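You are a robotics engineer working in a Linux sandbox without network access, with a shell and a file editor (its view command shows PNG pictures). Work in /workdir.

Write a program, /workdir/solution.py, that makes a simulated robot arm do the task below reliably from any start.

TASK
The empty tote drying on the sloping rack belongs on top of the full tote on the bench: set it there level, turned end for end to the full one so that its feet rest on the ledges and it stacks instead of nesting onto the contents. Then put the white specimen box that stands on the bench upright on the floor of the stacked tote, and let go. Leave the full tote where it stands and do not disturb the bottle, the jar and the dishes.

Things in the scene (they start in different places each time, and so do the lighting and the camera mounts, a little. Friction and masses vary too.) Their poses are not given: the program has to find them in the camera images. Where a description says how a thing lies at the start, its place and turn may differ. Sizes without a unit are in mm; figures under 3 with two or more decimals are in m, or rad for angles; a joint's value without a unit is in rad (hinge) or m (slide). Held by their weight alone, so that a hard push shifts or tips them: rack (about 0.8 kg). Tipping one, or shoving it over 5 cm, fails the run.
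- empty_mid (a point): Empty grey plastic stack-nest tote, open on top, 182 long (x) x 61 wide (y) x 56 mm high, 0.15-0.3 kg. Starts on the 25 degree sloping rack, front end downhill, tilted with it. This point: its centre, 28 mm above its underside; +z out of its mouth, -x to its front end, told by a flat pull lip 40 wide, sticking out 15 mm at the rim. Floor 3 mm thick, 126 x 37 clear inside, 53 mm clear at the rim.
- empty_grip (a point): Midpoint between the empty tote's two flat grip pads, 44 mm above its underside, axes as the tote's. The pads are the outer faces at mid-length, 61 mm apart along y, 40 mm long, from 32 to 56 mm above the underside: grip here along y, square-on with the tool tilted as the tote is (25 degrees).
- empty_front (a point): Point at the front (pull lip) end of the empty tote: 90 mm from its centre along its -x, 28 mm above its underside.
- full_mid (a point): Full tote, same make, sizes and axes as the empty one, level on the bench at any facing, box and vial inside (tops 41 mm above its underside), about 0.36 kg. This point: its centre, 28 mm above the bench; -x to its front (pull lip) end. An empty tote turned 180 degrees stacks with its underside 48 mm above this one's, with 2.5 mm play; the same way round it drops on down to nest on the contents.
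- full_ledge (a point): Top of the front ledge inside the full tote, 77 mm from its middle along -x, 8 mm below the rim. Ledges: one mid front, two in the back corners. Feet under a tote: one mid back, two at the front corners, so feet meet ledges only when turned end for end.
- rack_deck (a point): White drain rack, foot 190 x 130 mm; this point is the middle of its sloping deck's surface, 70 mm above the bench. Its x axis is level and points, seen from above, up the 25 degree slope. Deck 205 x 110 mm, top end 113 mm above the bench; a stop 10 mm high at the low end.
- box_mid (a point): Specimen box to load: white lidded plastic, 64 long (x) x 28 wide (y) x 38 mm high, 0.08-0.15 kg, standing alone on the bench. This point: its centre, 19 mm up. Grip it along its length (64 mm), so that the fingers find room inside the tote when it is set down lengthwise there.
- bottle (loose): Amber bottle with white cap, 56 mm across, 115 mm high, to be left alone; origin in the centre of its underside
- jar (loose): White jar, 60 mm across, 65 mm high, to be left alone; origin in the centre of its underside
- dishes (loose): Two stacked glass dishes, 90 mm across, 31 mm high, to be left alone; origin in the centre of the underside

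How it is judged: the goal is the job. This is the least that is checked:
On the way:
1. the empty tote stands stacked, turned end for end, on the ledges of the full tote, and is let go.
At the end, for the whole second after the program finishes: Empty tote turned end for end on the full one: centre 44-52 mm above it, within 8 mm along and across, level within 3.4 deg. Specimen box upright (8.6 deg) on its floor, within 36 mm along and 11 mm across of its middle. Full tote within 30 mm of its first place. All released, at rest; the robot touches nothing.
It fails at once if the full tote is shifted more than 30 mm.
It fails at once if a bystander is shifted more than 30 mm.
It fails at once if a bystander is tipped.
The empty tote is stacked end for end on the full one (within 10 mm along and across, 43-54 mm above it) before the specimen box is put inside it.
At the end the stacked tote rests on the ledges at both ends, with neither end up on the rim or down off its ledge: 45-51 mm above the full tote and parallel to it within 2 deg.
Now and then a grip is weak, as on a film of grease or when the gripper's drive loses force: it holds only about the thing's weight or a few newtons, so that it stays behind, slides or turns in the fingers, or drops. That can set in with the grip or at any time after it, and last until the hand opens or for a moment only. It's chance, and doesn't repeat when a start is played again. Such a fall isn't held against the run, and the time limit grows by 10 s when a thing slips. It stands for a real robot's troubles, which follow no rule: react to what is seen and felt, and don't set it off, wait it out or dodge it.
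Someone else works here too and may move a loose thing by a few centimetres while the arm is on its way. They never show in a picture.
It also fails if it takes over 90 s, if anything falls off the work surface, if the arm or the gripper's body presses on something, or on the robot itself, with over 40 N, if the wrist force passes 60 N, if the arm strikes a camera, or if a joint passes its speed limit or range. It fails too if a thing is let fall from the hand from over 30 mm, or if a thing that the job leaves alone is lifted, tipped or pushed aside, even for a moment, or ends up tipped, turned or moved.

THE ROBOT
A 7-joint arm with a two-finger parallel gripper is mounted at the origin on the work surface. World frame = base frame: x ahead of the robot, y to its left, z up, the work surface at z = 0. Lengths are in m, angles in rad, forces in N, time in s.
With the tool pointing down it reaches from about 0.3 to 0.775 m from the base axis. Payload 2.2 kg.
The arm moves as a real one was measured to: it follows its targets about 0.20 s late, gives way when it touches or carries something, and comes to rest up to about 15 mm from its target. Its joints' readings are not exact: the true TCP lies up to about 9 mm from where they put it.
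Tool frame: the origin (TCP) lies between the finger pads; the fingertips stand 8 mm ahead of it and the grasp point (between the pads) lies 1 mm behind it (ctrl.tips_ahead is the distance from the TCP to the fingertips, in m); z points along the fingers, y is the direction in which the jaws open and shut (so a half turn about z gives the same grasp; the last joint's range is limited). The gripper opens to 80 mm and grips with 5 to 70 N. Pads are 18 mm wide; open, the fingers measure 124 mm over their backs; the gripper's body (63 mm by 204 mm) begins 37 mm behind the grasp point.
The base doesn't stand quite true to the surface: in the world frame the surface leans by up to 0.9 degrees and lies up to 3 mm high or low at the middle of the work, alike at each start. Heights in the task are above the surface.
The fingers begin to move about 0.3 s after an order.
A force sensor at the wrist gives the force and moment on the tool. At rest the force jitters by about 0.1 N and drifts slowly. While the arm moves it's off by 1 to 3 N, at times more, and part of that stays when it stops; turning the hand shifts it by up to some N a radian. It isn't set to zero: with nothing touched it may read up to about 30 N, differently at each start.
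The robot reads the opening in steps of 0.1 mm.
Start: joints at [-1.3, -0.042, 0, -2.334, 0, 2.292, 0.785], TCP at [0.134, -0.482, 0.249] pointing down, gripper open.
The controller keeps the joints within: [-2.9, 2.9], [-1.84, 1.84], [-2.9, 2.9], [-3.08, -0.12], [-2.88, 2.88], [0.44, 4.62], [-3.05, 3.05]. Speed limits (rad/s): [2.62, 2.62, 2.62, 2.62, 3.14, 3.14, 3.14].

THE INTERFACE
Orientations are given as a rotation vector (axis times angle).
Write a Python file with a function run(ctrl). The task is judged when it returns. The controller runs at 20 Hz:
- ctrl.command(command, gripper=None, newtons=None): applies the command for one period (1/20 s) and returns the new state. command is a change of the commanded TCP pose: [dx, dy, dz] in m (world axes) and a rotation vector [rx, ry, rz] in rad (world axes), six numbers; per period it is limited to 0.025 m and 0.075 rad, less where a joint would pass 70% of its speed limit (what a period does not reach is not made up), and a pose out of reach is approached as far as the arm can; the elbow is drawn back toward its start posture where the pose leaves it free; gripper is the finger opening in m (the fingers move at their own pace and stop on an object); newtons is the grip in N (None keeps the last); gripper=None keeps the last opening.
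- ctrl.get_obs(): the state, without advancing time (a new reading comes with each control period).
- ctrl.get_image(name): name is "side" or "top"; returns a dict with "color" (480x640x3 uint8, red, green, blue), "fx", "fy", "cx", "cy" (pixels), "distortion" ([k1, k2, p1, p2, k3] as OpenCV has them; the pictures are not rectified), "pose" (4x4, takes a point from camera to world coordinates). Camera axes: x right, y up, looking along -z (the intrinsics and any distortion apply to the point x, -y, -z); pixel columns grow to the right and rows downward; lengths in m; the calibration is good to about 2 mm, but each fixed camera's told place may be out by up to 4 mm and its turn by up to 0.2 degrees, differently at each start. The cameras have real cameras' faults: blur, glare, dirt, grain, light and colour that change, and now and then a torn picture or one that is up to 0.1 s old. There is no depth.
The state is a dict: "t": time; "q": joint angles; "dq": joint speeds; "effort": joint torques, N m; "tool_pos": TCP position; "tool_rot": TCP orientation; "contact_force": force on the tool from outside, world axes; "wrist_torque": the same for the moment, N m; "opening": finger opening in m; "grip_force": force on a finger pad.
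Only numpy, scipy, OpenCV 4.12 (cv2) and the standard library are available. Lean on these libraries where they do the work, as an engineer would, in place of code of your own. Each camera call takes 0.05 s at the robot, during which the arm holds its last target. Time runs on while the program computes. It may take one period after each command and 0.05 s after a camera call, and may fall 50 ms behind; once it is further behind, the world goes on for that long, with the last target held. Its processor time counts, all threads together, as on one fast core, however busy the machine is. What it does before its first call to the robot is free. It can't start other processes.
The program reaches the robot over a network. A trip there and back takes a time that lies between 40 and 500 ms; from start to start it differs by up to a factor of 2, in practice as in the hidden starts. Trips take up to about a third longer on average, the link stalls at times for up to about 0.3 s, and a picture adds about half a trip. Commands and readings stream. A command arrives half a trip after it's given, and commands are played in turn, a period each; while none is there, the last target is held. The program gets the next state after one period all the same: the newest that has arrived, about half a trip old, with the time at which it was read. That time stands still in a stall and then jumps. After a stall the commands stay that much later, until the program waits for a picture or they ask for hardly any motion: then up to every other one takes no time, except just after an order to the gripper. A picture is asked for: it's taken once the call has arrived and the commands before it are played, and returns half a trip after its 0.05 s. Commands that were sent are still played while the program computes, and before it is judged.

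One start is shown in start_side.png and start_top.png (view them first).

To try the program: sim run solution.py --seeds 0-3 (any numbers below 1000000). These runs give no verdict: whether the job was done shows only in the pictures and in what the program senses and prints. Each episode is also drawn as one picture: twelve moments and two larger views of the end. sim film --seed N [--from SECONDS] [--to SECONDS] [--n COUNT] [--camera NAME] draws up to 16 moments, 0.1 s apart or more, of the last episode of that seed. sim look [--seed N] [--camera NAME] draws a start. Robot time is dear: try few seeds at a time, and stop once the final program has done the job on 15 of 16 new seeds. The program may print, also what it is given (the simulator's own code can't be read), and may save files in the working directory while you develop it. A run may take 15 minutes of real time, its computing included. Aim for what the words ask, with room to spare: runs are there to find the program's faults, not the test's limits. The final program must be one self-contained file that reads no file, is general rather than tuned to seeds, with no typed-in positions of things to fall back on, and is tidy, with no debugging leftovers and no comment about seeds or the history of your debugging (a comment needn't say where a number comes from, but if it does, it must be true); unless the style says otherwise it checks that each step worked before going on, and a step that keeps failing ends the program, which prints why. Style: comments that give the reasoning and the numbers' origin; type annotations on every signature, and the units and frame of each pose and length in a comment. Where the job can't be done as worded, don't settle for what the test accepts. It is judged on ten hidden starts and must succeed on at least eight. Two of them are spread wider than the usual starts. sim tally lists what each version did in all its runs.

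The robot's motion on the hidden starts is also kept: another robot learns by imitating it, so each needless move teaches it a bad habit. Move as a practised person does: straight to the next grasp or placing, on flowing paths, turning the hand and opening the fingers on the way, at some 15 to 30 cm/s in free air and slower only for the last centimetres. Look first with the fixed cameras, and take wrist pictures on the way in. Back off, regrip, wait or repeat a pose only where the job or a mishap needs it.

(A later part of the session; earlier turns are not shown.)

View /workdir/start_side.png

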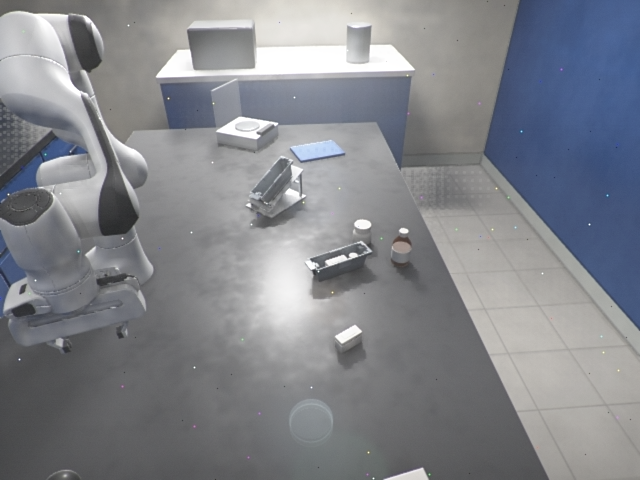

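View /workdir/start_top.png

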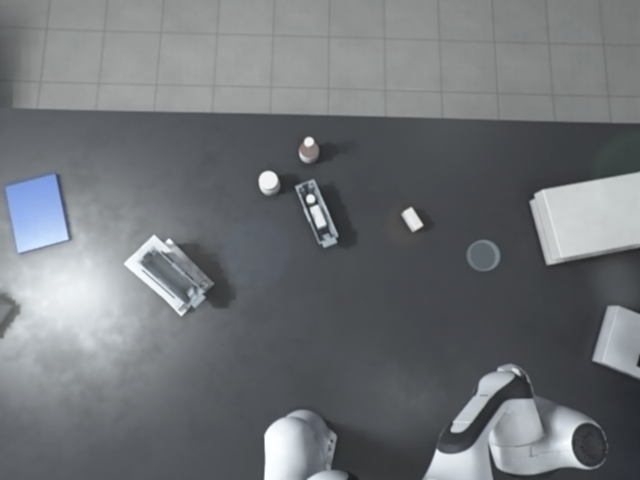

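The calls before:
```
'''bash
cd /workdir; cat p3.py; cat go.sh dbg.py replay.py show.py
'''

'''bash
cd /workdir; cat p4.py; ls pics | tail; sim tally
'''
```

```text


# ---------------------------------------------------------------- the arm
# A waypoint is six numbers: the TCP's world position (m), the tool's tilt away from straight down (rotation vector
# about world x and y, rad) and its yaw (rad).  Yaw is not wrapped, so it says which way round the hand turns.

PERIOD = 0.05
SPEED_LIMITS = np.array([2.62] * 4 + [3.14] * 3)  # rad/s
# Fitted to logged torques and resting errors: the arm acts like a spring at the tool (N/m, N m/rad) plus springs at
# the joints (N m/rad), working against dry friction (N m).  Uncorrected, that leaves it some 5 mm short.
TOOL_SPRING = np.diag([400.0] * 3 + [15.0] * 3)
JOINT_SPRING = np.diag([40.0, 30, 50, 25, 35, 25, 10])
FRICTION = np.array([0.9, 1.1, 0.76, 0.95, 1.1, 0.6, 0.4])
ELBOW_PULL = np.array([0, 0, 0.62, 0, 0.45, 0, 0])  # 1/s, fitted: how the controller draws joints 3 and 5 back to 0
SAG = 1.5  # N; the empty hand hangs about 2.5 mm low, as if it carried this
TURN_SPEED = 1.25  # rad/s, under the 1.5 that a command may ask

Leg = tuple[Array, float]  # waypoint, cruising speed (m/s)


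def tool_pose(waypoint: Array) -> Array:
    """The TCP's world pose at a waypoint."""
    return pose(waypoint[:3], (*waypoint[3:5], 0)) @ pose(turn=(0, 0, waypoint[5])) @ DOWN


def waypoint_at(tool: Array, near: float) -> Array:
    """The waypoint of a TCP world pose, with its yaw within half a turn of near (rad)."""
    tilt = np.cross((0, 0, 1), -tool[:3, 2])
    tilt /= np.sinc(np.arccos(np.clip(-tool[2, 2], -1, 1)) / np.pi)
    x, y, _ = pose(turn=-tilt)[:3, :3] @ tool[:3, 0]
    return np.r_[tool[:3, 3], tilt[:2], near + (np.arctan2(y, x) - near + np.pi) % (2 * np.pi) - np.pi]


def backed_off(waypoint: Array, length: float) -> Array:
    """A waypoint drawn back along the tool's axis by a length (m)."""
    return waypoint - np.r_[tool_pose(waypoint)[:3, 2] * length, 0, 0, 0]


def joint_step(q: Array, jac: Array, twist: Array, time: float) -> Array:
    """The joint motion (rad) with which the controller answers a TCP twist over some time (s), at joints q."""
    inverse = np.linalg.pinv(jac)
    return inverse @ twist - (np.eye(7) - inverse @ jac) @ (ELBOW_PULL * q) * time


def wrist_angle(waypoint: Array) -> float:
    """About the angle (rad) of the last joint at a waypoint."""
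    azimuth = np.arctan2(waypoint[1], waypoint[0])
    q = np.array([azimuth, 0.2, 0, -2.3, 0, 2.5, np.pi / 4 + azimuth - waypoint[5]])
    for share in (0.3, 0.4, 0.6, 1, 1, 1):
        frames = links(q)
        q = q + joint_step(q, jacobian(frames), share * between(frames[7], tool_pose(waypoint)), 0.3)
    return q[6]


def turns_to(tool: Array, start: Array) -> list[tuple[float, Array]]:
    """The waypoints that give a TCP world pose, each with a cost (about s) of going there from a waypoint."""
    out = []
    for laps in (-1, 0, 1):
        end = waypoint_at(tool, np.arctan2(tool[1, 3], tool[0, 3]) + np.pi / 4 + 2 * np.pi * laps)
        turn = abs(end[5] - start[5]) / TURN_SPEED
        beyond = max(abs(wrist_angle(end)) - 2.85, 0)  # the joint ends at 3.05
        out.append((max(np.linalg.norm((end - start)[:3]) / 0.3, turn) + 0.3 * turn + 100 * beyond, end))
    return sorted(out, key=lambda item: item[0])


def ramp(time: Array, length: float) -> Array:
    """Distance covered after some time (s) when the speed rises smoothly from 0 to 1 over length (s)."""
    u = np.clip(time / length, 0, 1)
    return length * (u ** 3 - u ** 4 / 2) + np.maximum(time - length, 0)


def blend(start: Array, legs: Sequence[Leg]) -> Array:
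    """Waypoints a period apart along the legs from a waypoint.  Each leg speeds up while the last slows down."""
    def swing(waypoints: Array, sign: int) -> Array:
        # Tilts blend as seen from the base, so that they swing round with the arm, not against the wrist.
        tilt = (waypoints[..., 3] + 1j * waypoints[..., 4]) * np.exp(sign * 1j * np.arctan2(*waypoints.T[1::-1]))
        return np.stack([*waypoints.T[:3], tilt.real, tilt.imag, waypoints[..., 5]], -1)

    timed, end_time, last_rise, start = [], 0.0, 0.0, swing(start, -1)
    for end, speed in legs:
        end = swing(end, -1)
        cruise = max(np.linalg.norm((end - start)[:3]) / speed, np.linalg.norm((end - start)[3:]) / TURN_SPEED)
        rise = np.clip(cruise, 0.25, 0.6)
        begin = end_time - min(last_rise, rise)
        end_time, last_rise = begin + max(cruise, rise) + rise, rise
        timed.append((start, end, begin, max(cruise, rise), rise))
        start = end
    times = np.arange(0, end_time + PERIOD, PERIOD)
    path = np.tile(timed[0][0], (len(times), 1))
    for start, end, begin, cruise, rise in timed:
        done = (ramp(times - begin, rise) - ramp(times - begin - cruise, rise)) / cruise
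        # Bow out round the base: within 0.3 m of it the elbow meets its limit.
        middle = (start[:2] + end[:2]) / 2
        bow = max(min(0.42, np.hypot(*start[:2]), np.hypot(*end[:2])) / np.hypot(*middle) - 1, 0) * middle
        path += np.outer(done, end - start) + np.outer(4 * done * (1 - done), np.r_[bow, 0, 0, 0, 0])
    return swing(path, 1)


class Slipped(Exception):
    """The fingers have closed on nothing."""


class Arm:
    """Moves the true TCP along waypoints, making up for friction, load, reading errors and the link's delay."""

    def __init__(self, ctrl: Any) -> None:
        self.ctrl, self.state = ctrl, ctrl.get_obs()
        self.sent = links(self.state["q"])[7]  # the world pose that the controller has been given
        self.goals = [waypoint_at(self.tool(), self.state["q"][0])] * 40  # waypoints asked for, one a period
        self.sliding = np.zeros(7)  # -1..1, the way each joint should be moving
        self.trim = np.zeros(6)  # learnt twist that takes up the remaining error
        self.error = np.zeros(6)  # twist from the TCP to where it should be by now
        self.calls: list[float] = []  # how long each camera call took, s
        self.opening = 0.08  # ordered, m
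        self.load = 0.0  # weight carried, N
        self.width = 0.0  # of the thing held, m

    @property
    def goal(self) -> Array:
        """The waypoint last asked for."""
        return self.goals[-1]

    @property
    def lag(self) -> float:
        """Time (s) from a command until the readings show it: about a camera call, plus the arm's own lag."""
        return float(np.clip(np.median(self.calls[1:] or self.calls), 0.1, 1.0)) + 0.15

    def tool(self) -> Array:
        """The true TCP's world pose at the last reading."""
        return links(self.state["q"] + JOINT_OFFSETS)[7]

    def picture(self, name: str) -> View:
        """Take a picture."""
        before = self.ctrl.get_obs()["t"]
        image = self.ctrl.get_image(name)
        self.state = self.ctrl.get_obs()
        self.calls.append(self.state["t"] - before)
        self.goals += [self.goal] * round(self.calls[-1] / PERIOD)
        return View(name, image, self.bodies())

    def bodies(self) -> list[Body]:
        """The links and fingers at the last reading."""
        frames, jaw = links(self.state["q"] + JOINT_OFFSETS), pose((0, self.state["opening"] / 2, 0))
        return ([(shape, frames[index]) for index, shape in ARM_SHAPES]
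                + [(FINGER, frames[7] @ jaw), (FINGER, frames[7] @ END_FOR_END @ jaw)])

    def step(self, goal: Array, learn: bool = True) -> None:
        """Command a waypoint for one period.  learn must be off in contact, or the trim winds up against it."""
        q, target, tool = self.state["q"], tool_pose(goal), self.tool()
        frames, back = links(q), round(self.lag / PERIOD)
        jac = jacobian(frames)
        self.error = between(tool, tool_pose(self.goals[-back]))
        velocity = (self.goals[3 - back] - self.goals[-3 - back]) / (6 * PERIOD)
        correction = np.zeros(6)
        if learn and np.linalg.norm(velocity[:3]) < 0.1 and np.linalg.norm(velocity[3:]) < 0.15:
            # Error along the path may be mere timing, so only the part across it counts.  Gain: 0.55 over the lag.
            along = np.r_[velocity[:3] / np.hypot(np.linalg.norm(velocity[:3]), 0.005), 0, 0, 0]
            most = np.repeat((0.005, 0.02), 3)
            correction = np.clip(self.error - along * (along @ self.error), -most, most) * 0.55 / back
            self.trim += correction
        # Lead the target by as much as the springs must stretch to carry the load and keep each joint sliding.
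        motion = joint_step(q, jac, between(tool_pose(self.goal), target) + correction, PERIOD)
        self.sliding = np.clip(self.sliding + np.clip(motion / 0.0004, -0.7, 0.7), -1, 1)
        lead = jac @ np.linalg.solve(jac.T @ TOOL_SPRING @ jac + JOINT_SPRING,
                                     FRICTION * self.sliding + jac[2] * (SAG + self.load))
        command = between(self.sent, nudge(target, lead + self.trim + between(tool, frames[7])))
        command /= max(1, np.linalg.norm(command[:3]) / 0.024, np.linalg.norm(command[3:]) / 0.074)
        self.sent = nudge(self.sent, command)
        self.goals.append(goal)
        self.state = self.ctrl.command(command, self.opening, 40)  # 40 N keeps the tote from turning on the pads

    def dropped(self) -> bool:
        """Whether the fingers have closed past the thing they held."""
        return self.width > 0 and self.state["opening"] < self.width - 0.008

    def run(self, path: Sequence[Array], stop: Callable[[], bool] = bool, learn: bool = True) -> bool:
        """Follow waypoints, one a period; returns False if stop() cut it short."""
        for goal in path:
            if self.dropped():
                stride = self.goal - self.goals[-2]
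                for share in (0.8, 0.6, 0.4, 0.2):
                    self.step(self.goal + share * stride)
                raise Slipped
            if stop():
                return False
            self.step(goal, learn)
        return True

    def hold(self, time: float, stop: Callable[[], bool] = bool, learn: bool = True) -> bool:
        """Keep the last waypoint for some time (s); returns False if stop() cut it short."""
        return self.run([self.goal] * round(time / PERIOD), stop, learn)

    def plan(self, *legs: Leg) -> Array:
        """Waypoints along the legs, slowed where a joint would pass 50% of its limit (at 70% commands are lost)."""
        path, q, shares = blend(self.goal, legs), self.state["q"] + JOINT_OFFSETS, []
        for last, goal in zip(path, path[1:]):
            motion = joint_step(q, jacobian(links(q)), between(tool_pose(last), tool_pose(goal)), PERIOD)
            q = q + motion
            shares.append(np.max(np.abs(motion) / (PERIOD * SPEED_LIMITS)))
        periods = uniform_filter1d(maximum_filter1d(np.clip(np.array(shares) / 0.5, 1, 3), 9), 9)
        times = np.r_[0, np.cumsum(periods)]
        return np.array([np.interp(np.arange(1, times[-1] + 0.99), times, column) for column in path.T]).T

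    def travel(self, end: Array, height: float) -> None:
        """Draw back along the tool to a TCP height (m), cross over and come down along the tool to a waypoint."""
        def over(waypoint: Array) -> Array:
            return backed_off(waypoint, max(height - waypoint[2], 0) / -tool_pose(waypoint)[2, 2])

        legs = [(over(self.goal), 0.2), (over(end), 0.3), (end, 0.15)]
        starts = [self.goal] + [waypoint for waypoint, _ in legs]
        legs = [leg for start, leg in zip(starts, legs) if np.abs(leg[0] - start).max() > 1e-4]
        if legs:
            self.run(self.plan(*legs))

    def resync(self) -> None:
        """At rest in free air: if the arm is far from its goal, the controller lost commands; carry on from there."""
        error = between(self.tool(), tool_pose(self.goal))
        if np.linalg.norm(error[:3]) > 0.012 or np.linalg.norm(error[3:]) > 0.05:
            self.hold(self.lag, learn=False)  # it may only be late
            self.sent = nudge(self.sent, between(tool_pose(self.goal), self.tool()))
            self.goals += [waypoint_at(self.tool(), self.goal[5])] * 40

    def force_guard(self, limit: float) -> Callable[[], bool]:
        """A test for whether the force against the tool's tip has grown by limit (N) from now."""
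        rest, axis = self.state["contact_force"], self.tool()[:3, 2]
        return lambda: (rest - self.state["contact_force"]) @ axis > limit
#!/bin/bash
cd /workdir; cat p1.py p2.py p3.py p4.py > sol.py; cat sol.py dbg.py $INJ > dev.py
for s in "$@"; do sim run dev.py --seeds $s | grep -v '^1 run'; mv data/last.pkl data/r$s.pkl; done


import pickle as _pk, time as _tm
_LOG=dict(pics=[],steps=[],ev=[]);_J=[None]
np.set_printoptions(suppress=True,linewidth=200,precision=1)
def _wrap(cls,n,post):
    f=getattr(cls,n)
    def g(self,*a,**k):
        pre=dict(self.poses) if cls is Scene else None
        r=f(self,*a,**k);post(self,a,r,pre);return r
    setattr(cls,n,g)
def _sc(self,views,n): return ' '.join('%s %.2f/%d'%(v.name,*v.match(self.body(n),self.around(n),.8)[2:]) for v in views)
def _p(self,a,r,pre): print('      %.1f follow'%_J[0].arm.state['t'],a[1],r,_sc(self,a[0],a[1]),between(pre[a[1]],self.poses[a[1]])*1e3)
_wrap(Scene,'follow',_p);_wrap(Scene,'follow_held',_p)
def _r(self,a,r,pre):
    if len(_LOG['pics'])>2:print('      refine',[v.name for v in a[0]],*[f'{n} {between(pre[n],self.poses[n])*1e3}' for n in a[1]])
    _LOG['ev'].append((len(_LOG['pics']),dict(self.poses)))
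_wrap(Scene,'refine',_r)
_wrap(Arm,'step',lambda s,a,r,p:_LOG['steps'].append((a[0],s.trim.copy(),s.state)))
_op=Arm.picture
def _pic(self,n):
    c=self.ctrl
    class W:
        get_obs=staticmethod(c.get_obs)
        def get_image(s,n):
            im=c.get_image(n);_LOG['pics'].append((n,im,c.get_obs()));return im
    self.ctrl=W()
    try:return _op(self,n)
    finally:self.ctrl=c
Arm.picture=_pic
def _i(self,a,r,p):
    print('      %.1f insert'%self.arm.state['t'],r,between(self.hand_for(self.seat()),self.arm.tool())*1e3,self.arm.state['contact_force'],'lag %.2f'%self.arm.lag,self.arm.trim*1e3)
_wrap(Job,'insert',_i)
_wrap(Job,'stacked',lambda s,a,r,p:print('      stacked',r,between(np.eye(4),np.linalg.inv(s.seat())@s.scene.poses['empty'])*1e3,_sc(s.scene,a[0],'empty')))
_wrap(Job,'set_down',lambda s,a,r,p:print('      %.1f set_down'%s.arm.state['t'],r,(s.arm.tool()[:3,3]-a[0][:3])*1e3))
_wrap(Job,'pick',lambda s,a,r,p:print('      %.1f pick'%s.arm.state['t'],a[0],r,between(tool_pose(s.arm.goal),s.arm.tool())*1e3,s.arm.state['opening'],s.arm.state['q']))
def run(ctrl):
    j=_J[0]=Job(ctrl)
    try:j.run()
    except Failure as f:print('Giving up',f)
    finally:_pk.dump(_LOG,open('/workdir/data/last.pkl','wb'))
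import sys,pickle,os
src=''.join(open(f).read() for f in('p1.py','p2.py','p3.py','p4.py','dbg.py')).replace('data/last.pkl','data/replay.pkl')
import types;m=types.ModuleType('dev');sys.modules['dev']=m;exec(compile(src,'dev.py','exec'),m.__dict__)
class C:
    def __init__(s,L):s.P=L['pics'];s.S=[x[2] for x in L['steps']];s.o=dict(s.P[0][2],t=0);s.k=0
    def get_obs(s):return s.o
    def command(s,*a):
        lim=s.P[s.k][2]['t'] if s.k<len(s.P) else 1e9
        n=[o for o in s.S if s.o['t']<o['t']<lim]
        if n:s.o=n[0]
        return s.o
    def get_image(s,n):
        while s.k<len(s.P) and s.P[s.k][0]!=n:s.k+=1
        if s.k>=len(s.P):raise m.Failure('log ends')
        _,im,s.o=s.P[s.k];s.k+=1;return im
for a in sys.argv[1:]:
    print('seed',a);m._LOG.update(pics=[],steps=[],ev=[]);m.run(C(pickle.load(open(f'data/r{a}.pkl','rb'))))
from v1 import *
def show(s,ks=None,f=4,n=6,R=45):
    L=pickle.load(open(f'data/r{s}.pkl','rb'));J=[];K=[]
    for k,(nm,im,o) in enumerate(L['pics']):
        if k<2 and not ks or ks and k not in ks:continue
        ev=[p for c,p in L['ev'] if c>k];P=ev[0] if ev else L['ev'][-1][1];v=View(nm,im,armb(o));v.pose=P[nm]
        T=links(o['q']+JOINT_OFFSETS)[7];c=T[:3,3]+T[:3,2]*.05
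        if T[2,3]>.21:c=P['full'][:3,3]+[0,0,.08]
        c=v.project(c).astype(int);w=(max(c[0]-R,0),max(c[1]-R,0),2*R,2*R)
        a=over(v,0,[(SHAPES[x],P[x]) for x in('empty','full','box') if x in P],w,f);b=over(v,0,[],w,f);cv2.putText(b,f'{k} {o["t"]:.1f}',(3,14),0,.5,(0,255,0));J.append(np.vstack([b,a]))
    mosaic(J,n,1)
if __name__=='__main__':show(sys.argv[1],[int(a) for a in sys.argv[2:]])
```

```text


# ---------------------------------------------------------------- grips and clearances

TRIES = 4  # of any one step
WEIGHTS = {"empty": 2.2, "box": 1.1}  # N, the middle of the task's ranges
TRAVEL = 0.17  # TCP height (m) at which the fingers and a held box pass over the bottle (115 mm)
CARRY = 0.185  # the same for the held tote, whose underside hangs 44 mm below the TCP
MARGIN = 0.007  # m kept between the hand and things, for the errors of sight and motion together
SEAT = pose((0, 0, 0.048)) @ END_FOR_END  # the stacked tote in the full one's frame
LEDGE_DEPTH = 0.008  # m below the rim
FLOOR = pose((0, 0, 0.003))  # the loaded box in the stacked tote's frame


class Grip(NamedTuple):
    """A way to hold a thing."""
    tool: Array  # the TCP's pose in the thing's frame
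    width: float  # between the pads, m
    opening: float  # on the way in and out, m


def box_grips(pitches: Sequence[float], across: bool = False) -> list[Grip]:
    """Grips on the box, leaning by each pitch (degrees) about the jaws' axis.  At 28 mm up the pads lie wholly on
    the box, and the gripper's body stays 13 mm above the rim when it stands in the tote."""
    yaw, width, opening = (0, 0.028, 0.05) if across else (np.pi / 2, 0.064, 0.08)
    return [Grip(pose((0, 0, 0.028), (0, 0, yaw)) @ pose(turn=(0, np.radians(pitch), 0)) @ DOWN, width, opening)
            for pitch in pitches]


# Best first.  The leaning grips on the tote serve only where it has fallen close to something.
TOTE_GRIPS = [Grip(pose((0, 0, 0.043), (0, np.radians(pitch), 0)) @ DOWN, 0.061, 0.08) for pitch in (0, 12, -12, 24, -24)]
LOADING_GRIPS = box_grips((0, 8, -8, 15, -15))  # leaning further, the gripper's body would meet the rim
SHIFTING_GRIPS = box_grips((0,)) + box_grips((0, 15, -15, 30, -30), across=True) + box_grips((15, -15, 30, -30))


def outlines(bodies: Sequence[Body]) -> Array:
    """World points (m) along the edges of some bodies."""
    return np.vstack([apply(frame, shape.outline) for shape, frame in bodies])


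def gap(frame: Array, half_x: float, half_y: float, ahead: float, points: Array) -> float:
    """Least distance (m) from world points to a bar along a world pose's z axis, from z = ahead (m) backward."""
    local = apply(np.linalg.inv(frame), points)
    outside = np.c_[np.abs(local[:, :2]) - (half_x, half_y), local[:, 2] - ahead]
    return float((np.linalg.norm(np.maximum(outside, 0), axis=1) + np.minimum(outside.max(1), 0)).min())


def clearance(thing: Array, grip: Grip, points: Array) -> float:
    """Least distance (m) from world points to the open hand, on its way in to a grip on a thing at a world pose."""
    tool, jaw = thing @ grip.tool, grip.opening / 2
    return min(gap(tool, 0.032, 0.102, -0.038, points),  # body
               gap(tool, 0.011, jaw + 0.024, -0.008, points),  # roots of the fingers
               gap(tool, 0.010, jaw + 0.015, 0.008, points))  # their tips


def roomy_grip(thing: Array, grips: Sequence[Grip], points: Array, margin: float) -> Grip | None:
    """The first grip on a thing at a world pose that keeps a margin (m) from the world points."""
    return next((grip for grip in grips if clearance(thing, grip, points) > margin), None)


def plan_shift(box: Array, now: Array, later: Array) -> tuple[Grip, Array] | None:
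    """A grip, and the nearest world pose to which the box can be slid so that the loading grip has ample room.
    now, later: world points (m) of what stands round it now and will when it is loaded."""
    now, later = (points[np.linalg.norm(points - box[:3, 3], axis=1) < 0.3] for points in (now, later))
    now = np.vstack([now, later[:1] - (0, 0, 1)])
    moves = sorted(product(np.arange(-0.12, 0.121, 0.02), np.arange(-0.12, 0.121, 0.02), np.radians(range(-90, 91, 30))),
                   key=lambda move: np.hypot(*move[:2]) + 0.04 * abs(move[2]))
    for margin in (MARGIN, 0.002):
        for grip in (grip for grip in SHIFTING_GRIPS if clearance(box, grip, now) > margin):
            for x, y, yaw in moves:
                way = [nudge(box, np.r_[x, y, 0, 0, 0, yaw] * share) for share in (1, 0.8, 0.6, 0.4, 0.2)]
                if (0.4 < np.hypot(*way[0][:2, 3]) < 0.7 and clearance(way[0], LOADING_GRIPS[0], later) > 3 * MARGIN
                        and all(min(clearance(at, grip, now), gap(at @ DOWN, 0.032, 0.014, 0.02, now)) > margin
                                for at in way)):
                    return grip, way[0]
    return None


# ---------------------------------------------------------------- the job


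class Job:
    """The steps of the task, each with its check and its way back."""

    def __init__(self, ctrl: Any) -> None:
        self.arm, self.scene = Arm(ctrl), Scene()
        self.latest: dict[str, View] = {}  # each camera's last picture
        self.held = ""  # name of the thing in the hand
        self.carried_from = np.eye(4)  # TCP world pose to which the held thing's pose belongs

    def say(self, text: str) -> None:
        """Report progress."""
        print(f"{self.arm.state['t']:5.1f} s  {text}")

    def look(self, *cameras: str) -> list[View]:
        """Take pictures with the arm at rest, and bring the held thing's pose up to date."""
        views = [self.scene.adopt(self.arm.picture(name)) for name in cameras]
        self.latest.update(zip(cameras, views))
        self.carry()
        return views

    def look_at(self, *names: str) -> list[View]:
        """Take a side picture, and first a top one unless the arm hides all the named things from above."""
        self.carry()
        top = self.scene.adopt(copy(self.latest["top"]))
        top.arm = self.arm.bodies()
        return self.look(*(["top"] if any(self.scene.showing([top], name) for name in names) else []), "side")

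    def carry(self) -> None:
        """Move the held thing's pose along with the hand."""
        if self.held:
            motion = self.arm.tool() @ np.linalg.inv(self.carried_from)
            # The calibrated joint readings still leave about 0.5 mm and 3 mrad.
            self.scene.shift(self.held, motion @ self.scene.poses[self.held], block_diag(*[motion[:3, :3]] * 2),
                             spread((0.0005,) * 3 + (0.003,) * 3, BENCH))
            self.carried_from = self.arm.tool()

    def hand_for(self, target: Array) -> Array:
        """The TCP world pose that brings the held thing to a world pose."""
        return target @ np.linalg.inv(self.scene.poses[self.held]) @ self.carried_from

    def check_on(self, name: str, views: list[View]) -> bool:
        """Update a resting thing from the pictures; returns whether it was seen.  Doubt calls for fresh pictures."""
        verdict = self.scene.follow(views, name)
        if verdict == "moved":
            self.say(f"the {name} has moved")
        if not verdict or verdict == "moved" and len(views) == 1 and name != "box":
            views = self.look_at(name)
            verdict = self.scene.follow(views, name)
        if verdict:
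            self.scene.refine(views, [name])
        return bool(verdict)

    def find_again(self, name: str) -> None:
        """Let go, swing the arm clear of both cameras' view of a lost thing, and search for it."""
        self.say(f"looking for the {name} again")
        self.held, self.arm.width, self.arm.load, self.arm.opening = "", 0.0, 0.0, 0.08
        x, y, _, _, _, yaw = self.arm.goal
        for swing in (0.55, 0.9, -0.7):  # rad about the base; to the left the arm stands behind the thing
            azimuth = np.clip(np.arctan2(y, x) + swing, -1.2, 1.3)
            aside = np.r_[0.45 * np.cos(azimuth), 0.45 * np.sin(azimuth), 0.25, 0, 0, yaw - np.arctan2(y, x) + azimuth]
            self.arm.travel(aside, 0.22)
            views = self.look("top", "side")
            if name == "empty":
                likely, avoid = [self.scene.poses["rack"] @ TOTE_ON_RACK, self.seat()], BYSTANDERS
            elif distance(self.scene.poses["empty"], self.seat()) < 0.02:
                likely, avoid = self.places()[:1], BYSTANDERS
            else:  # the full tote lies open and holds a box just like it
                likely, avoid = [self.scene.poses["box"]], (*BYSTANDERS, "full")
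            if self.scene.recover(*views, name, likely, avoid):
                if name == "empty":  # it may have fallen on the full one
                    self.check_on("full", views)
                return
        raise Failure(f"the {name} is nowhere to be seen")

    def pick(self, name: str, choose: Callable[[], tuple[Grip, Sequence[Array]]], hover: float,
             check: Callable[[list[View]], bool] = bool) -> bool:
        """Go to a thing, look once more from hover (m) above, and grip it; returns whether it is held.
        choose gives the grip and the world poses at which the thing may then be set down; check may veto."""
        grip, targets = choose()
        options = []  # either way round is the same grip: take the one that turns the wrist least, there and on
        for tool in (grip.tool, grip.tool @ END_FOR_END):
            for cost, there in turns_to(self.scene.poses[name] @ tool, self.arm.goal)[:2]:
                options.append((cost + min(turns_to(target @ tool, there)[0][0] for target in targets), tool, there))
        _, tool, there = min(options, key=lambda option: option[0])
        self.arm.opening = grip.opening
        self.arm.travel(backed_off(there, hover), max(TRAVEL, backed_off(there, hover + 0.03)[2]))
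        views = self.look_at(name, "empty") if name == "box" else self.look("side")
        if not check(views):
            return False
        if not self.check_on(name, views) and self.scene.showing(views, name):
            self.find_again(name)
            return False
        if clearance(self.scene.poses[name], grip, outlines(self.scene.bodies(name))) < 0 and choose()[0] is not grip:
            return False
        self.arm.resync()

        there = waypoint_at(self.scene.poses[name] @ tool, there[5])
        legs = [(backed_off(there, 0.028), 0.15), (there, 0.06)]  # the fingertips pass its top 20 mm from the end
        if np.linalg.norm((backed_off(there, hover) - self.arm.goal)[:3]) > 0.008:
            legs.insert(0, (backed_off(there, hover), 0.15))
        if not self.arm.run(self.arm.plan(*legs), self.arm.force_guard(8)):
            self.say(f"the fingers met something on the way to the {name}")
            self.find_again(name)
            return False
        self.arm.opening = 0.0
        self.arm.hold(self.arm.lag + 1.5, lambda: self.arm.state["grip_force"] > 2, learn=False)
        self.arm.hold(0.1, learn=False)
        if abs(self.arm.state["opening"] - grip.width) > 0.004:
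            self.say(f"missed the {name}: the fingers stopped {self.arm.state['opening'] * 1000:.0f} mm apart")
            self.open(0.08)
            self.find_again(name)
            return False

        # Closing centres the thing between the pads and squares it to them; its other three freedoms stay as seen.
        # Friction can lock it askew, which shows as an opening wider than the usual 0.25 mm under its width.
        now = self.arm.tool()
        askew = 0.004 + 1.5 * max(self.arm.state["opening"] - grip.width + 0.00025, 0) / 0.018
        axes = block_diag(now[:3, :3], now[:3, :3])
        keep = axes @ np.diag((1, 0, 1, 0, 1, 0)) @ axes.T
        ideal = now @ np.linalg.inv(tool)
        self.scene.shift(name, nudge(ideal, keep @ between(ideal, self.scene.poses[name])), keep,
                         spread((0.0007, 0.0004, 0.0007, askew, 0.008, askew), now))
        self.held, self.carried_from, self.arm.width, self.arm.load = name, now, grip.width, WEIGHTS[name]
        return True

    def open(self, opening: float) -> None:
        """Open the fingers (m), and wait until they are seen to move."""
        shut, self.arm.width, self.arm.opening = self.arm.state["opening"], 0.0, opening
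        if self.arm.hold(self.arm.lag + 1.5, lambda: self.arm.state["opening"] > min(shut + 0.002, opening - 0.002), False):
            raise Failure("the fingers don't open")

    def set_down(self, there: Array, early: float) -> bool:
        """Lower the held thing to a waypoint's height, or to a firm touch at most early (m) above; returns if it rests."""
        pressed = self.arm.force_guard(7)

        def down() -> bool:
            return self.arm.tool()[2, 3] < there[2] + 0.0015 or pressed()

        past = there - (0, 0, 0.004, 0, 0, 0)  # the soft arm turns 4 mm into under 3 N
        above = np.r_[there[:2], min(there[2] + 0.015, self.arm.goal[2]), there[3:]]
        legs = [(np.r_[there[:2], self.arm.goal[2] - 0.005, there[3:]], 0.1), (above, 0.12), (past, 0.04)]
        if self.arm.run(self.arm.plan(*legs[int(np.linalg.norm((there - self.arm.goal)[:2]) < 0.005):]), down):
            self.arm.hold(self.arm.lag + 0.2, down, learn=False)
        return self.arm.tool()[2, 3] < there[2] + early

    def release(self, target: Array, opening: float) -> None:
        """Let go of the held thing, which rests level at about a world pose, opening the fingers to opening (m)."""
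        self.carry()
        name, self.held, self.arm.load = self.held, "", 0.0
        twist = between(target, self.scene.poses[name]) * (1, 1, 0, 0, 0, 1)
        self.scene.put(name, nudge(target, twist), spread((0.002, 0.002, 0.0007, 0.004, 0.004, 0.025), BENCH))
        self.scene.freedom[name] = STANDING
        self.open(opening)

    def start(self) -> None:
        """Find everything before moving."""
        for _ in range(TRIES):
            self.scene = Scene()
            if self.scene.survey(*self.look("top", "side")):
                return
        raise Failure("the rack, the totes and the box can't all be made out")

    def seat(self) -> Array:
        """World pose of the empty tote when it is stacked."""
        return self.scene.poses["full"] @ SEAT

    def round_box(self) -> Array:
        """World points (m) of what stands round the box once the totes are stacked."""
        return outlines(self.scene.bodies("box", "empty") + [(SHAPES["empty"], self.seat())])

    def free_box(self, margin: float) -> None:
        """If the 204 mm hand can't take the box lengthwise with a margin (m) beside the stack, shift the box first."""
        def choose() -> tuple[Grip, Sequence[Array]]:
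            plan = plan_shift(self.scene.poses["box"], outlines(self.scene.bodies("box")), self.round_box())
            if plan is None:
                raise Failure("the box stands too close to other things for the hand to take it")
            return plan[0], [plan[1]]

        for _ in range(TRIES):
            if roomy_grip(self.scene.poses["box"], LOADING_GRIPS, self.round_box(), margin):
                return
            self.say("no room for the hand at the box: shifting it")
            grip, (target,) = choose()
            try:
                if self.pick("box", choose, 0.095):
                    there, lift = waypoint_at(self.hand_for(target), self.arm.goal[5]), np.r_[0, 0, 0.02, 0, 0, 0]
                    self.arm.run(self.arm.plan((self.arm.goal + lift, 0.1), (there + lift, 0.15)))
                    self.set_down(there, 0.025)
                    self.release(target, grip.opening)
            except Slipped:
                self.find_again("box")
        raise Failure("the box can't be brought clear of the other things")

    def insert(self) -> bool:
        """Lower the held tote onto the ledges; returns whether it went in."""
        arm = self.arm
        there = waypoint_at(self.hand_for(self.seat()), arm.goal[5])
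        up = np.r_[0, 0, 1.0, 0, 0, 0]

        def inside() -> bool:
            return arm.tool()[2, 3] < there[2] + 0.003

        legs = [(there + up * (LEDGE_DEPTH + 0.02), 0.08), (there - up * 0.004, 0.035)]
        path = arm.plan(*legs)
        above = path[:, 2] > there[2] + LEDGE_DEPTH + 0.004
        arm.run(path[above])
        if np.linalg.norm(arm.error[:2]) > 0.0012:  # half the play; the rest is for the error of sight
            arm.hold(2.0, lambda: np.linalg.norm(arm.error[:2]) < 0.0008)
        arm.run(path[~above], learn=False)
        if not arm.hold(arm.lag + 0.4, inside, learn=False):
            return True

        # It stands on the rim.  Ease to a light touch and circle outward until it sinks: the turns lie 3.5 mm apart,
        # so they can't miss the 5 mm gap, and start 3 mm out because friction holds the tote back by about that.
        self.say("the tote stands on the rim: feeling for the ledges")
        rim, turns = arm.tool()[2, 3], np.linspace(0, 2, 110)
        circling = np.minimum(turns * 8, 1) * (0.003 + 0.0035 * turns) * np.exp(2j * np.pi * turns)
        path = np.r_[there[:2], rim - 0.006, there[3:]] + np.outer(circling, (1, -1j, 0, 0, 0, 0)).real
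        if arm.run(path, lambda: arm.tool()[2, 3] < rim - 0.002, learn=False):
            return False
        arm.run(arm.plan((np.r_[arm.tool()[:2, 3], rim - LEDGE_DEPTH - 0.004, there[3:]], 0.05)), learn=False)
        arm.hold(arm.lag, lambda: arm.tool()[2, 3] < rim - 0.006, learn=False)
        return True

    def stack(self) -> None:
        """Take the empty tote from wherever it is and set it on the ledges."""
        def choose() -> tuple[Grip, Sequence[Array]]:
            tote, points = self.scene.poses["empty"], outlines(self.scene.bodies("empty"))
            if tote[2, 2] < 0.7:
                raise Failure("the empty tote has fallen over, so its grip pads can't be reached")
            grip = roomy_grip(tote, TOTE_GRIPS, points, MARGIN) or roomy_grip(tote, TOTE_GRIPS, points, -0.003)
            if grip is None:
                raise Failure("the empty tote lies too close to other things for the hand to take it")
            return grip, [self.seat()]

        for _ in range(TRIES):
            try:
                if not self.pick("empty", choose, 0.06):
                    continue
                # The top camera won't see it again under the wrist: tie that camera to the hand now.
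                self.scene.refine(self.look("top"), ["empty"])
                for _ in range(TRIES):
                    # Look from 35 mm above the rim, where a tote that has sagged in the fingers still clears it.
                    over = pose((0, 0, LEDGE_DEPTH + 0.035)) @ self.seat()
                    self.arm.travel(turns_to(self.hand_for(over), self.arm.goal)[0][1],
                                    CARRY if distance(self.scene.poses["empty"], over) > 0.08 else over[2, 3] + 0.043)
                    self.arm.hold(0.15)
                    views = self.look_at("empty")
                    self.arm.resync()
                    self.scene.follow_held(views, "empty", self.carried_from)
                    self.scene.follow(views, "full")
                    self.scene.refine(views, ["empty", "full"])
                    if distance(self.scene.poses["empty"], pose((0, 0, LEDGE_DEPTH + 0.035)) @ self.seat()) > 0.015:
                        self.say("a tote has moved: lining up again")
                    elif self.insert():
                        self.release(self.seat(), 0.08)
                        self.say("tote set down")
                        return
                    self.carry()
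                raise Failure("the empty tote won't go onto the ledges")
            except Slipped:
                self.say("the tote slipped from the fingers")
                self.find_again("empty")
        raise Failure("the empty tote can't be held")

    def stacked(self, views: list[View]) -> bool:
        """Whether the pictures show the empty tote with all its corners down on the ledges."""
        scene, corners = self.scene, block((-0.08, 0.08), (-0.02, 0.02), (0, 0))
        if not scene.showing(views, "empty"):
            return True  # the hand felt it go in, and it is looked at again before the box is lowered
        scene.refine(views, ["empty"], (2, 1.4, 0.8, 0.8))
        level = fit(views, scene.body("empty"), scene.around("empty"), UNMOVED, (0.8,))
        free = fit(views, scene.body("empty"), scene.around("empty"), ANYHOW)
        heights = apply(np.linalg.inv(self.seat()) @ free.frame, corners)[:, 2]
        if free.score > level.score + CLEARLY_BETTER / 2 and np.abs(heights).max() > 0.6 * LEDGE_DEPTH:
            return False
        return level.score > 0.7 * GOOD_SCORE and distance(level.frame, self.seat()) < 0.008

    def places(self) -> list[Array]:
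        """World poses of the box on the stacked tote's floor, either way round."""
        return [self.scene.poses["empty"] @ FLOOR, self.scene.poses["empty"] @ FLOOR @ END_FOR_END]

    def loaded(self) -> bool:
        """Whether the box, as last seen, stands upright near the middle of the stacked tote's floor."""
        box = np.linalg.inv(self.places()[0]) @ self.scene.poses["box"]
        return bool((np.abs(box[:3, 3]) < (0.03, 0.008, 0.006)).all() and box[2, 2] > np.cos(0.15))

    def load(self) -> bool:
        """Put the box into the stacked tote; returns False if the tote turns out not to be stacked."""
        sound = True

        def check(views: list[View]) -> bool:
            nonlocal sound
            sound = self.stacked(views) or self.stacked(self.look("top", "side"))
            return sound

        def choose() -> tuple[Grip, Sequence[Array]]:
            box, points = self.scene.poses["box"], self.round_box()
            return roomy_grip(box, LOADING_GRIPS, points, MARGIN) or LOADING_GRIPS[0], self.places()

        for _ in range(TRIES):
            try:
                if self.scene.poses["box"][2, 2] < 0.9:
                    raise Failure("the box has fallen over")
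                if self.scene.apart(self.scene.poses["box"], ["empty"]):
                    self.free_box(MARGIN)
                if not self.pick("box", choose, 0.095, check):
                    if not sound:
                        return False
                    continue
                _, there, side = min(((*turns_to(self.hand_for(place), self.arm.goal)[0], side)
                                      for side, place in enumerate(self.places())), key=lambda option: option[0])
                for _ in range(TRIES):
                    self.arm.travel(there + (0, 0, 0.085, 0, 0, 0), TRAVEL)  # the box's underside 32 mm above the rim
                    self.arm.hold(0.1)
                    views = self.look("side")
                    self.arm.resync()
                    self.scene.follow_held(views, "box", self.carried_from)
                    self.check_on("empty", views)
                    there = waypoint_at(self.hand_for(self.places()[side]), there[5])
                    if self.set_down(there, 0.025):  # it may have sunk up to 20 mm in the fingers
                        break
                    self.say("the box met the rim")
                else:
                    raise Failure("the box won't go into the tote")
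                self.release(self.places()[side], 0.076)
                self.arm.travel(self.arm.goal + (0, 0, 0.14, 0, 0, 0), 0.0)  # high enough to see in under the hand
                if not (self.check_on("box", self.look("side")) and self.loaded()):
                    self.find_again("box")
            except Slipped:
                self.say("the box slipped from the fingers")
                self.find_again("box")
            if self.loaded():
                return True
        raise Failure("the box can't be put into the tote")

    def run(self) -> None:
        """Do the whole job."""
        self.start()
        self.free_box(MARGIN + 0.002)  # now, while only the low full tote stands beside it
        for _ in range(TRIES):
            self.stack()
            if self.load():
                self.say("done: the totes are stacked and the box stands inside")
                return
            self.say("the tote is not down on the ledges")
            self.find_again("empty")
        raise Failure("the empty tote won't stay on the ledges")


def run(ctrl: Any) -> None:
    """Entry point."""
    try:
        Job(ctrl).run()
    except Failure as failure:
        print(f"Giving up: {failure}.")
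film_28_8.png
film_29_19.png
film_30_12.png
film_32_2.png
film_33_3.png
film_34_1.png
film_35_2.png
film_36_3.png
look_1.png
look_2.png
version 1, cap.py: 26 runs, on seeds 0-23; peak wrist force 0 N, highest fall 0 mm, largest shift of a thing to be left alone 0 mm
version 2, ex1.py: 1 runs, on seeds 0; peak wrist force 4 N, highest fall 0 mm, largest shift of a thing to be left alone 0 mm
version 3, cal.py: 1 runs, on seeds 8; peak wrist force 3 N, highest fall 0 mm, largest shift of a thing to be left alone 0 mm
version 4, cal.py: 2 runs, on seeds 12,19; peak wrist force 4 N, highest fall 0 mm, largest shift of a thing to be left alone 0 mm
version 5, dev.py: 3 runs, on seeds 1-3; peak wrist force 11 N, highest fall 0 mm, largest shift of a thing to be left alone 13 mm
version 6, dev.py: 3 runs, on seeds 1-3; peak wrist force 7 N, highest fall 0 mm, largest shift of a thing to be left alone 4 mm
The program as it stands hasn't run.
```

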